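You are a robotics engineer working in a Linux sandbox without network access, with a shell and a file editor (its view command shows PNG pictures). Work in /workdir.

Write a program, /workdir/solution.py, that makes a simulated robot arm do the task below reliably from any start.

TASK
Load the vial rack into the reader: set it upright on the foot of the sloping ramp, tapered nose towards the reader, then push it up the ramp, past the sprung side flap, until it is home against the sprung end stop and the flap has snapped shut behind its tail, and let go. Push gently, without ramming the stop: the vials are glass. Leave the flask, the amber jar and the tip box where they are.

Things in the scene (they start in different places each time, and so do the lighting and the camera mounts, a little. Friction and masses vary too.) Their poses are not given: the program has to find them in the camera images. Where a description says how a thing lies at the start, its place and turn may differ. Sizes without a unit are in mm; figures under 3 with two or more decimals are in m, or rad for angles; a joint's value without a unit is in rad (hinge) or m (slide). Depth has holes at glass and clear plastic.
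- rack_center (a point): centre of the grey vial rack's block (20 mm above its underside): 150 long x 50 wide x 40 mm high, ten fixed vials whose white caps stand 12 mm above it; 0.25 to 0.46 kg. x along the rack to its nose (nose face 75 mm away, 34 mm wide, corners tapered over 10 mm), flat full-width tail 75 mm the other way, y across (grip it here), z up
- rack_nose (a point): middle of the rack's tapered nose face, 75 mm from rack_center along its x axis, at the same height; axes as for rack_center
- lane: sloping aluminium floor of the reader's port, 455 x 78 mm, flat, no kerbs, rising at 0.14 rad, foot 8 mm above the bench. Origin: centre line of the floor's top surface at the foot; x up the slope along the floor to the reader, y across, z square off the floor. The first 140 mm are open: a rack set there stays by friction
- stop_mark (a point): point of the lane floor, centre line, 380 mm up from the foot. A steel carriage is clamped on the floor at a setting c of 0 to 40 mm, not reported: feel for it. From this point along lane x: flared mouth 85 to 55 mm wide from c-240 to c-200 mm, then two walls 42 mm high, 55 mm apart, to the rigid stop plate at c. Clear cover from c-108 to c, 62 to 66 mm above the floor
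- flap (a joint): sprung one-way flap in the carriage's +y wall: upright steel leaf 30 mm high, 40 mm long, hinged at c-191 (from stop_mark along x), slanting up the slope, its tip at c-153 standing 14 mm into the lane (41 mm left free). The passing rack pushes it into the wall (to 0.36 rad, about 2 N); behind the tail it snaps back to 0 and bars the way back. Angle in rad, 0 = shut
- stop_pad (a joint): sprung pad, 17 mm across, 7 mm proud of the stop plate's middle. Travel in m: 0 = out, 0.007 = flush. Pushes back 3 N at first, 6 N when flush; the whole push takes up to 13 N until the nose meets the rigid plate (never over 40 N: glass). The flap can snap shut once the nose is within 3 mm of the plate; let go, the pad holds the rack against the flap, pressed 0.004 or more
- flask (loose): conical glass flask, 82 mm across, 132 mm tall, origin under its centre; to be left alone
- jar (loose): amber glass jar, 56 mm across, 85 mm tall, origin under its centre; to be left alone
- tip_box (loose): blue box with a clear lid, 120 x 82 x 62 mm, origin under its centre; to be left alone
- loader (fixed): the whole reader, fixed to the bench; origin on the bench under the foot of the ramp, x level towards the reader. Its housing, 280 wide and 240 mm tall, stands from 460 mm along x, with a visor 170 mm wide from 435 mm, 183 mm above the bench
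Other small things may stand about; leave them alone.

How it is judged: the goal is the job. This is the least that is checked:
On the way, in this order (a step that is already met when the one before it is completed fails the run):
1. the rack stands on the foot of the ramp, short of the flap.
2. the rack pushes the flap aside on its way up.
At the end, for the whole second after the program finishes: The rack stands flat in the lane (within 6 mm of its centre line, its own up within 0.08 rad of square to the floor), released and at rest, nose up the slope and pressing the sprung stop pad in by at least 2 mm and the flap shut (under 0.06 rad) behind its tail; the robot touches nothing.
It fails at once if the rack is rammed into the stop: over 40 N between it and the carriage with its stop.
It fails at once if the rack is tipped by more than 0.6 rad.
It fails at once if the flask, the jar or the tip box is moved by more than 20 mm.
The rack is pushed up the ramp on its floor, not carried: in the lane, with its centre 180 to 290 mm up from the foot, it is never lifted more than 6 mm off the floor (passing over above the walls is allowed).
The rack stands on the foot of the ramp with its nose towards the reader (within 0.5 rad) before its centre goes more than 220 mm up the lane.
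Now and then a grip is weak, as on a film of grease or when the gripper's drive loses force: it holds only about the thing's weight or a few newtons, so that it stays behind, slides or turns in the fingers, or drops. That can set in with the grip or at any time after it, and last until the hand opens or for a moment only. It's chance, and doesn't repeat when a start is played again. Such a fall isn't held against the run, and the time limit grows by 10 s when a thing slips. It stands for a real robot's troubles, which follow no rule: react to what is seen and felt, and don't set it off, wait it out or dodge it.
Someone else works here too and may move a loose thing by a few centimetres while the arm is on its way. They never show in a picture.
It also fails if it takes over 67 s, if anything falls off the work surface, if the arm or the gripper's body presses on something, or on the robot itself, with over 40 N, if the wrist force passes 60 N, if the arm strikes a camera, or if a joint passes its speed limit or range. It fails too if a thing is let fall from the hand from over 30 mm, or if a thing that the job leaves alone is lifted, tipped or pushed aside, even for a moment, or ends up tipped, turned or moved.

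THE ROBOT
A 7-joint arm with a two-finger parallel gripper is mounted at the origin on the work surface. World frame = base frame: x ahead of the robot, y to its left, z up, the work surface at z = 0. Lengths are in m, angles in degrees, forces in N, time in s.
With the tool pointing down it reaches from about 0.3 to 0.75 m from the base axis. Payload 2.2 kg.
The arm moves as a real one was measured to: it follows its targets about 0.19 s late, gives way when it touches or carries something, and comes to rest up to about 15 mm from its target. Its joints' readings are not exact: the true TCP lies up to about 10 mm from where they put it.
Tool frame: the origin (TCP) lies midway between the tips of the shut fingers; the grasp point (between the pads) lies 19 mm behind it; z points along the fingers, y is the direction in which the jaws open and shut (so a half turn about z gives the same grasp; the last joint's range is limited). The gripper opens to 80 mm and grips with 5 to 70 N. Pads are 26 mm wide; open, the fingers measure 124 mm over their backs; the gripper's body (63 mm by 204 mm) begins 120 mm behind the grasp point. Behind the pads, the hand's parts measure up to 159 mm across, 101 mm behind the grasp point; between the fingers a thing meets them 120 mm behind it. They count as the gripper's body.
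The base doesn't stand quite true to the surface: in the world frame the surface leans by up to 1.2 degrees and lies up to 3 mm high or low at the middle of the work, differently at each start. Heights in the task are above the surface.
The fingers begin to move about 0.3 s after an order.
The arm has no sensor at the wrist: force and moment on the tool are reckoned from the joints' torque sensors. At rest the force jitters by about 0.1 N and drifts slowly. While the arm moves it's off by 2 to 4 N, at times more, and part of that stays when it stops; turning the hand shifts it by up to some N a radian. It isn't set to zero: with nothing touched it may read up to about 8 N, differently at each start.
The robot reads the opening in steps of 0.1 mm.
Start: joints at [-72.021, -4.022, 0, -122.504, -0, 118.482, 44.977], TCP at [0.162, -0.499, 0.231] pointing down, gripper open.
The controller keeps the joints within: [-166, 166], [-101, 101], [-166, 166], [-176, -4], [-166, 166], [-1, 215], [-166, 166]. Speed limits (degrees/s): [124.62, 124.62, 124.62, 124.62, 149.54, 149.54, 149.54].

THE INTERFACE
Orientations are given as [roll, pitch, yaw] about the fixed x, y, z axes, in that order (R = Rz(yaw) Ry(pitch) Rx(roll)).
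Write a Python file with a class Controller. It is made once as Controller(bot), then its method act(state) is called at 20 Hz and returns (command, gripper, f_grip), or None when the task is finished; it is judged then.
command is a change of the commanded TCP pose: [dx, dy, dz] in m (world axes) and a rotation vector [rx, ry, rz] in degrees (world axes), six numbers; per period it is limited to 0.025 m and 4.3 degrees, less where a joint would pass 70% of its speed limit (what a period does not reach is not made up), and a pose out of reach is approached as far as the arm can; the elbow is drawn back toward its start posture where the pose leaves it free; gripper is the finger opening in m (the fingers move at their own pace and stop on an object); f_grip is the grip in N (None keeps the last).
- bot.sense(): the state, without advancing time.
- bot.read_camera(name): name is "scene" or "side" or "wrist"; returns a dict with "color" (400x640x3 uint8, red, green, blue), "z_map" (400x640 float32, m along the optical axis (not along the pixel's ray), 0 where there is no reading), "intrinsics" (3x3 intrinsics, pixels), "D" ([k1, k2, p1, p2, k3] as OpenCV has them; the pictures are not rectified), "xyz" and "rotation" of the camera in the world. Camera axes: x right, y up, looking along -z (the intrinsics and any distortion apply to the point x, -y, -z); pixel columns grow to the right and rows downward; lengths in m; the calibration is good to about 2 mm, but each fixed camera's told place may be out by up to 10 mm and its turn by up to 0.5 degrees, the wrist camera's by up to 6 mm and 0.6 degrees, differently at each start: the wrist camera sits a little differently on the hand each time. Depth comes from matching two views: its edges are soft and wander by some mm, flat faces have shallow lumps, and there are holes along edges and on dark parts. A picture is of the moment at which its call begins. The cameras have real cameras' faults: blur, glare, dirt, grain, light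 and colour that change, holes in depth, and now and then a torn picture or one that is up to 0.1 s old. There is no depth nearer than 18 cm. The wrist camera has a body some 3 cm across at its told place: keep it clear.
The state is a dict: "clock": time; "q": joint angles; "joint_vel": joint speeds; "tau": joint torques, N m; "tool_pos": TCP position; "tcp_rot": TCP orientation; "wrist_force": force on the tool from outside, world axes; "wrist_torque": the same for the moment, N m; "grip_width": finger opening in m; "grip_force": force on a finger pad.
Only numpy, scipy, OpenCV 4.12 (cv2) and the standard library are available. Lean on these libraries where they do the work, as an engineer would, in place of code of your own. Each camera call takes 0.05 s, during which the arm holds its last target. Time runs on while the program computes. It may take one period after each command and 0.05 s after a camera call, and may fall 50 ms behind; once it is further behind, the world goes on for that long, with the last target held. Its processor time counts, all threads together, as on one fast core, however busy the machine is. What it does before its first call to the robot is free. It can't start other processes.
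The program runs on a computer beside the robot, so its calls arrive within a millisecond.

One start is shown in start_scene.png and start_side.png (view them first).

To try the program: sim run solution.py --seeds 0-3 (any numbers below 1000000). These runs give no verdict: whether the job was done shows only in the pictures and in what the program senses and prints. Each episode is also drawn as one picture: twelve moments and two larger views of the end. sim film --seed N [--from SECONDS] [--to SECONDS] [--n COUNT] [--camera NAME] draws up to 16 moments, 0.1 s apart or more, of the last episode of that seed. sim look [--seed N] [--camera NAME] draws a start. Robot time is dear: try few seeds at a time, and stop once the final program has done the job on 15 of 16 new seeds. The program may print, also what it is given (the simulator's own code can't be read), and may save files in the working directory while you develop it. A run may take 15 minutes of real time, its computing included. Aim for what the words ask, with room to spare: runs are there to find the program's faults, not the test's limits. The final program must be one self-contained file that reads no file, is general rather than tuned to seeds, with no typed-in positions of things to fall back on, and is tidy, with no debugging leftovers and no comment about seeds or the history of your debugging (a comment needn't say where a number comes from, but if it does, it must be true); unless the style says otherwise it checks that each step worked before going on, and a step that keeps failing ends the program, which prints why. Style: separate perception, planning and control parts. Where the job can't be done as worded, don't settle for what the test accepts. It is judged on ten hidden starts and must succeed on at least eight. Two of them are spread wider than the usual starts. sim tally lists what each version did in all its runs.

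View /workdir/start_scene.png

View /workdir/start_side.png

```bash
cd /workdir; ls -la; sim --help; sim run --help; sim look --help; sim film --help; nproc; python3 -c "import matplotlib; print(matplotlib.__version__)"; python3 -V
```

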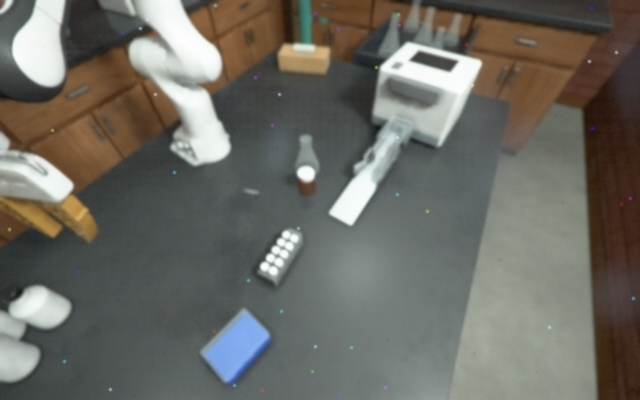

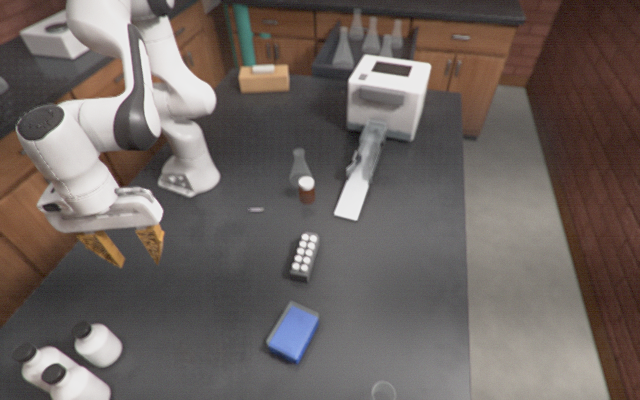

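```text
total 716
drwxr-xr-x  3 agent agent   4096 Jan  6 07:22 .
drwxr-xr-x 23 root  root    4096 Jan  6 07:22 ..
drwxr-xr-x  2 agent agent   4096 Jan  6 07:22 pics
-rw-r--r--  1 agent agent 304021 Jan  1  1970 start_scene.png
-rw-r--r--  1 agent agent 413413 Jan  1  1970 start_side.png
usage: sim [-h] {run,look,film,tally} ...

positional arguments:
  {run,look,film,tally}

options:
  -h, --help            show this help message and exit
usage: sim run [-h] [--seeds SEEDS] [--film] program

positional arguments:
  program

options:
  -h, --help     show this help message and exit
  --seeds SEEDS
  --film
usage: sim look [-h] [--seed SEED] [--camera CAMERA]

options:
  -h, --help       show this help message and exit
  --seed SEED
  --camera CAMERA
usage: sim film [-h] [--seed SEED] [--from START] [--to STOP] [--n N]
                [--camera CAMERA]

options:
  -h, --help       show this help message and exit
  --seed SEED
  --from START
  --to STOP
  --n N
  --camera CAMERA
4
Python 3.13.15
Traceback (most recent call last):
  File "<string>", line 1, in <module>
    import matplotlib; print(matplotlib.__version__)
    ^^^^^^^^^^^^^^^^^
ModuleNotFoundError: No module named 'matplotlib'
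```

```bash
cd /workdir; for s in 0 1 2 3 4 5 6 7 8 9 10 11; do sim look --seed $s --camera side; done; sim look --seed 0 --camera wrist; ls pics; sim tally
```

```text
picture: /workdir/pics/look_1.png
picture: /workdir/pics/look_2.png
picture: /workdir/pics/look_3.png
picture: /workdir/pics/look_4.png
picture: /workdir/pics/look_5.png
picture: /workdir/pics/look_6.png
picture: /workdir/pics/look_7.png
picture: /workdir/pics/look_8.png
picture: /workdir/pics/look_9.png
picture: /workdir/pics/look_10.png
picture: /workdir/pics/look_11.png
picture: /workdir/pics/look_12.png
picture: /workdir/pics/look_13.png
look_1.png
look_10.png
look_11.png
look_12.png
look_13.png
look_2.png
look_3.png
look_4.png
look_5.png
look_6.png
look_7.png
look_8.png
look_9.png
no runs yet
```

```bash
cd /workdir; python3 -c "
import cv2,numpy as np
im=[cv2.imread(f'pics/look_{i}.png') for i in range(1,13)]
print(im[0].shape)
cv2.imwrite('m.png',np.vstack([np.hstack(im[i:i+3]) for i in range(0,12,3)]))"
```

View /workdir/m.png

View /workdir/pics/look_13.png

```text
(400, 640, 3)
```

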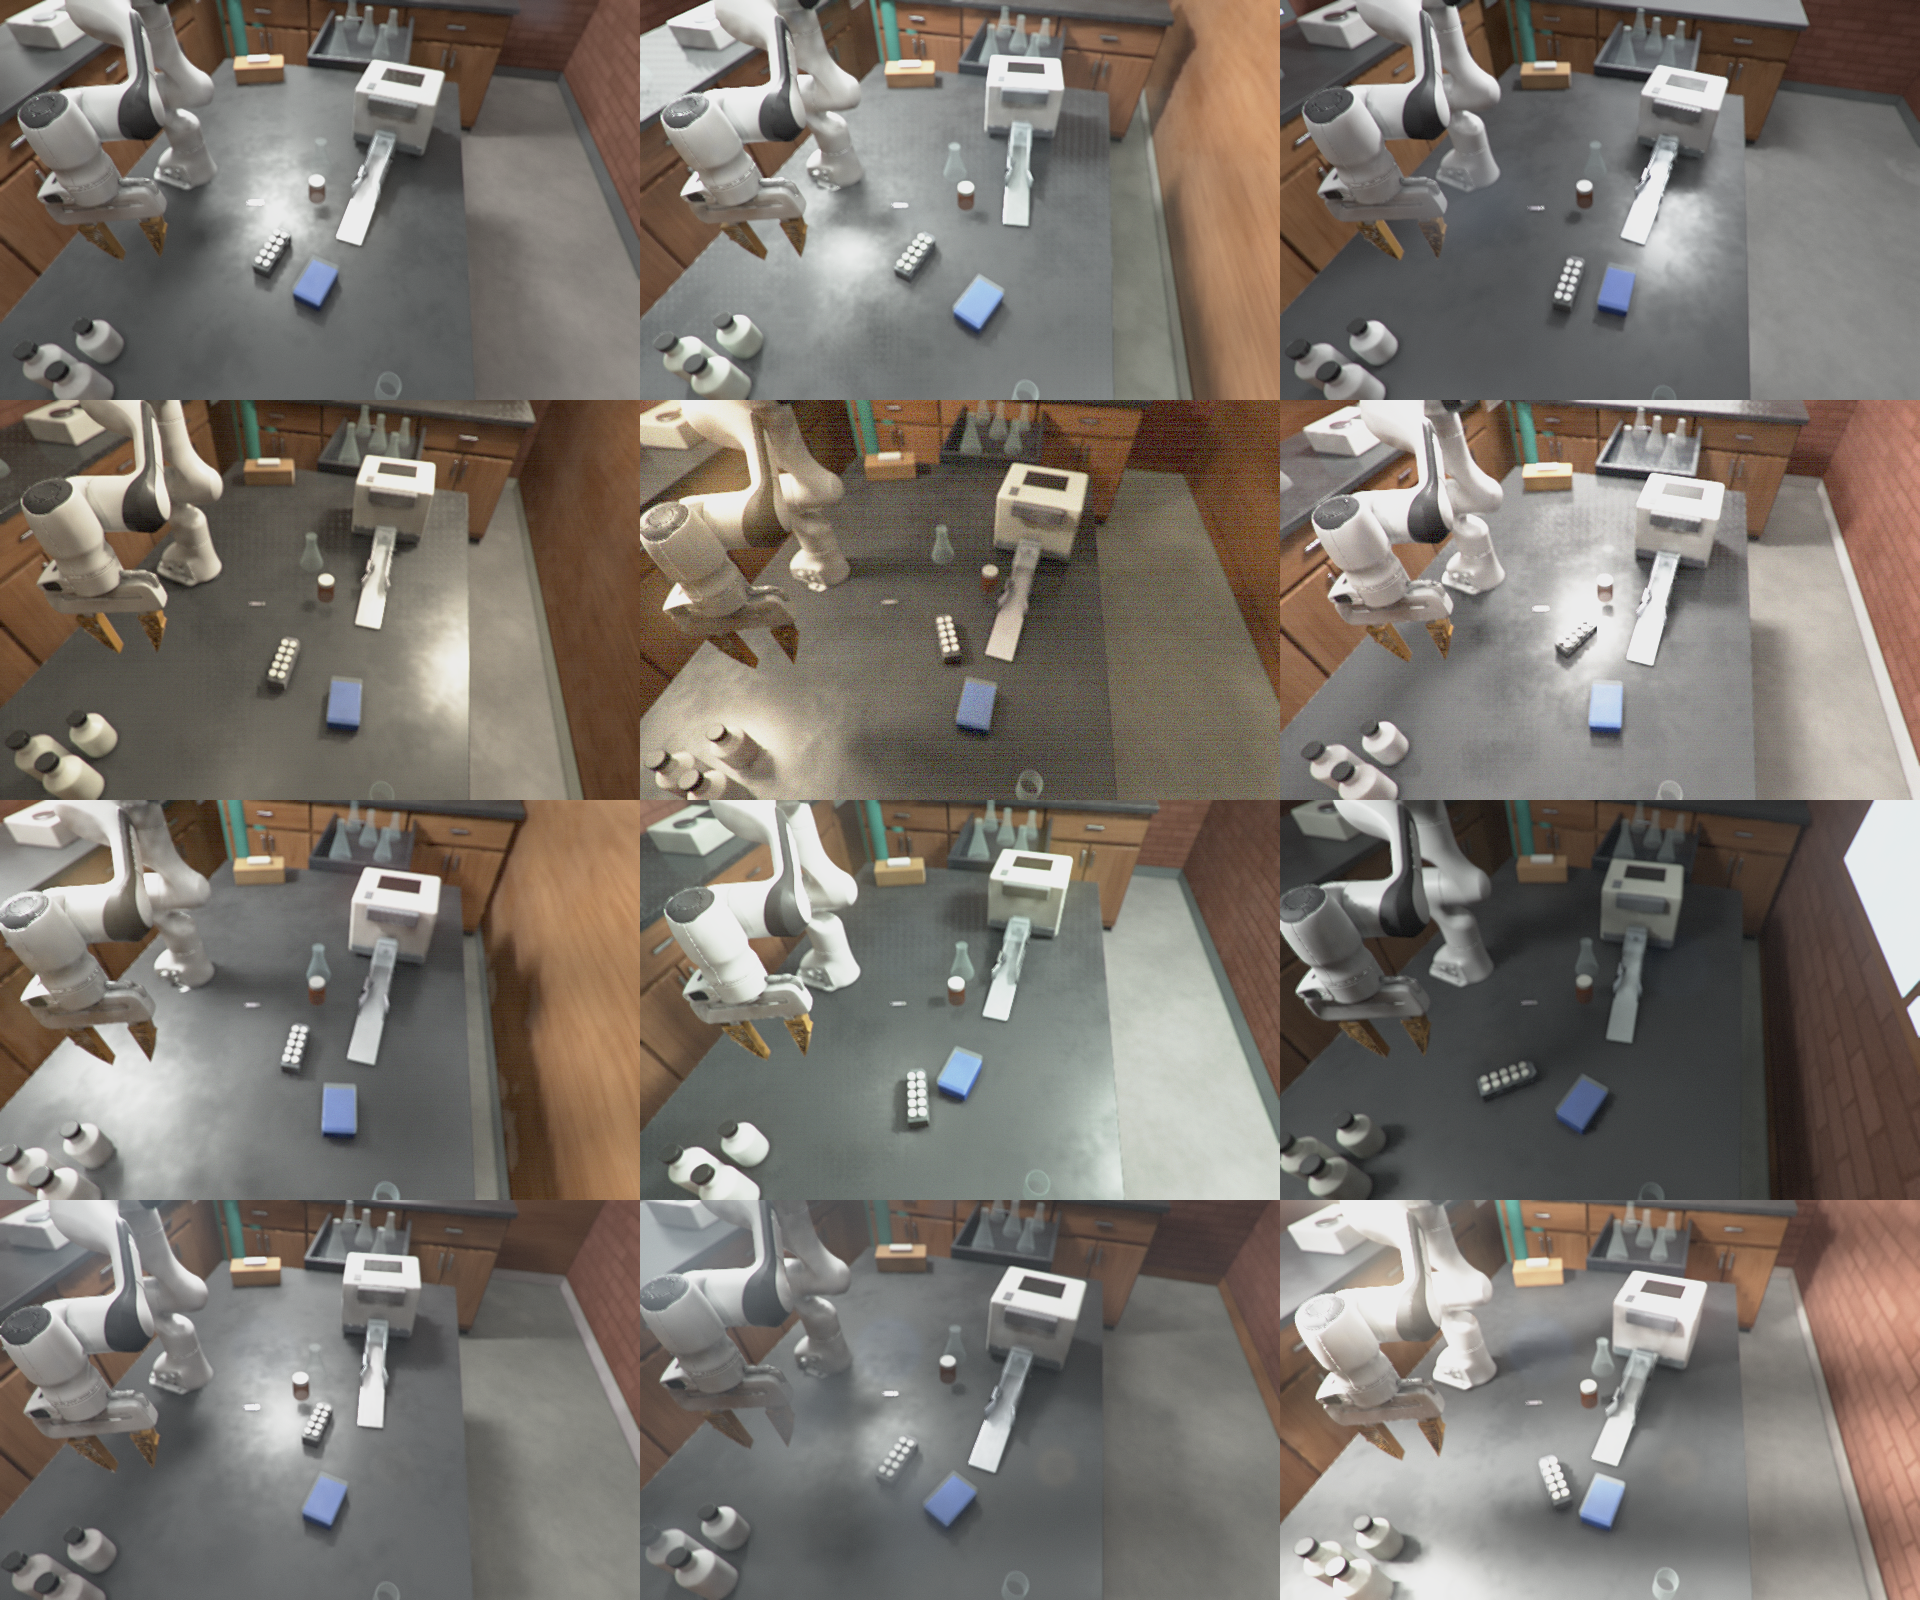

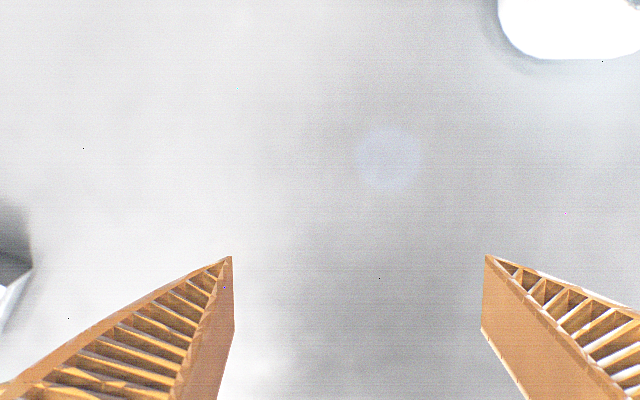

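```bash
cd /workdir; mkdir -p d; cat > probe0.py <<'E'
import numpy as np, pickle, time
class Controller:
    def __init__(s,bot):
        s.bot=bot
    def act(s,st):
        out={'st':st}
        for n in ('scene','side','wrist'):
            out[n]=[s.bot.read_camera(n) for _ in range(3)]
        print(st)
        for n in ('scene','side','wrist'):
            print(n,{k:v for k,v in out[n][0].items() if k not in('color','z_map')})
        pickle.dump(out,open('d/p0_%d.pkl'%(time.time()*1000),'wb'))
        return None
E
time sim run probe0.py --seeds 0-1; ls d pics
```

```text
seed 0: ran (1.75 s)
  peaks (forces smoothed over 0.04 s; joint_speed as a share of its limit): {'wrist_N': 0.04, 'joint_speed': 0.0}
  printed:
    {'clock': 0.0, 'q': array([-7.20214892e+01, -3.89467726e+00,  1.35301299e-03, -1.22504347e+02,
           -3.43688312e-07,  1.18480862e+02,  4.49785321e+01]), 'joint_vel': array([-0.06898931, -0.039364  , -0.06334013, -0.02469574,  0.02400457,
            0.10785203,  0.01284436]), 'tau': array([ -1.54483402, -30.11090643,  -1.57211109,  25.44835587,
             0.28346506,   3.32126398,   0.1533962 ]), 'tool_pos': array([ 0.16198489, -0.49913568,  0.22992916]), 'tcp_rot': array([ 1.79999905e+02,  1.28807449e-01, -7.20214845e+01]), 'wrist_force': array([ 1.8649125 ,  2.39013372, -3.92729311]), 'wrist_torque': array([ 0.38261467, -0.12147137,  0.10560759]), 'grip_force': 0.0, 'grip_width': 0.080497}
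    scene {'intrinsics': array([[291.73333333,   0.        , 318.5       ],
           [  0.        , 291.73333333, 200.1       ],
           [  0.        ,   0.        ,   1.        ]]), 'D': array([0., 0., 0., 0., 0.]), 'xyz': array([ 0.75521039, -0.56797923,  0.73767725]), 'rotation': array([39.76940717, -0.45555654, 30.83549397])}
    side {'intrinsics': array([[366.18,   0.  , 321.49],
           [  0.  , 366.23, 195.12],
           [  0.  ,   0.  ,   1.  ]]), 'D': array([-0.03299,  0.0374 ,  0.00034, -0.00014, -0.01302]), 'xyz': array([ 0.66970487, -0.86512832,  0.89993473]), 'rotation': array([44.07245846,  0.62487795, 12.86700341])}
    wrist {'intrinsics': array([[604.8,   0. , 310.6],
           [  0. , 604.8, 207.8],
           [  0. ,   0. ,   1. ]]), 'D': array([0.0177, 0.    , 0.    , 0.    , 0.    ]), 'xyz': array([ 0.19721528, -0.56081453,  0.41584046]), 'rotation': array([-1.35849576e+01, -5.85557752e-04, -1.62020387e+02])}
seed 1: ran (1.75 s)
  peaks (forces smoothed over 0.04 s; joint_speed as a share of its limit): {'wrist_N': 0.06, 'joint_speed': 0.0}
  printed:
    {'clock': 0.0, 'q': array([-7.20206558e+01, -3.89483691e+00,  1.56648767e-04, -1.22505442e+02,
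            2.33616327e-04,  1.18482979e+02,  4.49768322e+01]), 'joint_vel': array([-0.04670291, -0.02780404,  0.08670597,  0.02222119,  0.04188602,
            0.0891101 ,  0.02857966]), 'tau': array([  0.93612217, -28.88396041,   0.95010114,  22.73830959,
             0.64875939,   2.23168595,   0.03327393]), 'tool_pos': array([ 0.16198395, -0.49913991,  0.22992498]), 'tcp_rot': array([-1.79999805e+02,  1.27625341e-01, -7.20202562e+01]), 'wrist_force': array([ 0.02599515, -3.13005252, -1.03567911]), 'wrist_torque': array([ 0.00616288, -0.00911781, -0.00378652]), 'grip_force': 0.0, 'grip_width': 0.080497}
    scene {'intrinsics': array([[291.73333333,   0.        , 318.5       ],
           [  0.        , 291.73333333, 200.1       ],
           [  0.        ,   0.        ,   1.        ]]), 'D': array([0., 0., 0., 0., 0.]), 'xyz': array([ 0.753009  , -0.53701456,  0.73314466]), 'rotation': array([37.00655828,  1.44519272, 27.42573689])}
    side {'intrinsics': array([[366.18,   0.  , 321.49],
           [  0.  , 366.23, 195.12],
           [  0.  ,   0.  ,   1.  ]]), 'D': array([-0.03299,  0.0374 ,  0.00034, -0.00014, -0.01302]), 'xyz': array([ 0.70090236, -0.85705511,  0.89959171]), 'rotation': array([44.56914223,  1.37496219, 15.08864151])}
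    wrist {'intrinsics': array([[604.8,   0. , 310.6],
           [  0. , 604.8, 207.8],
           [  0. ,   0. ,   1. ]]), 'D': array([0.0177, 0.    , 0.    , 0.    , 0.    ]), 'xyz': array([ 0.19720971, -0.56081287,  0.41585381]), 'rotation': array([-1.35844212e+01, -5.91347981e-04, -1.62020407e+02])}
2 run
d:
p0_1799220229833.pkl
p0_1799220229866.pkl

pics:
look_1.png
look_10.png
look_11.png
look_12.png
look_13.png
look_2.png
look_3.png
look_4.png
look_5.png
look_6.png
look_7.png
look_8.png
look_9.png

real	0m8.816s
user	0m0.057s
sys	0m0.000s
```

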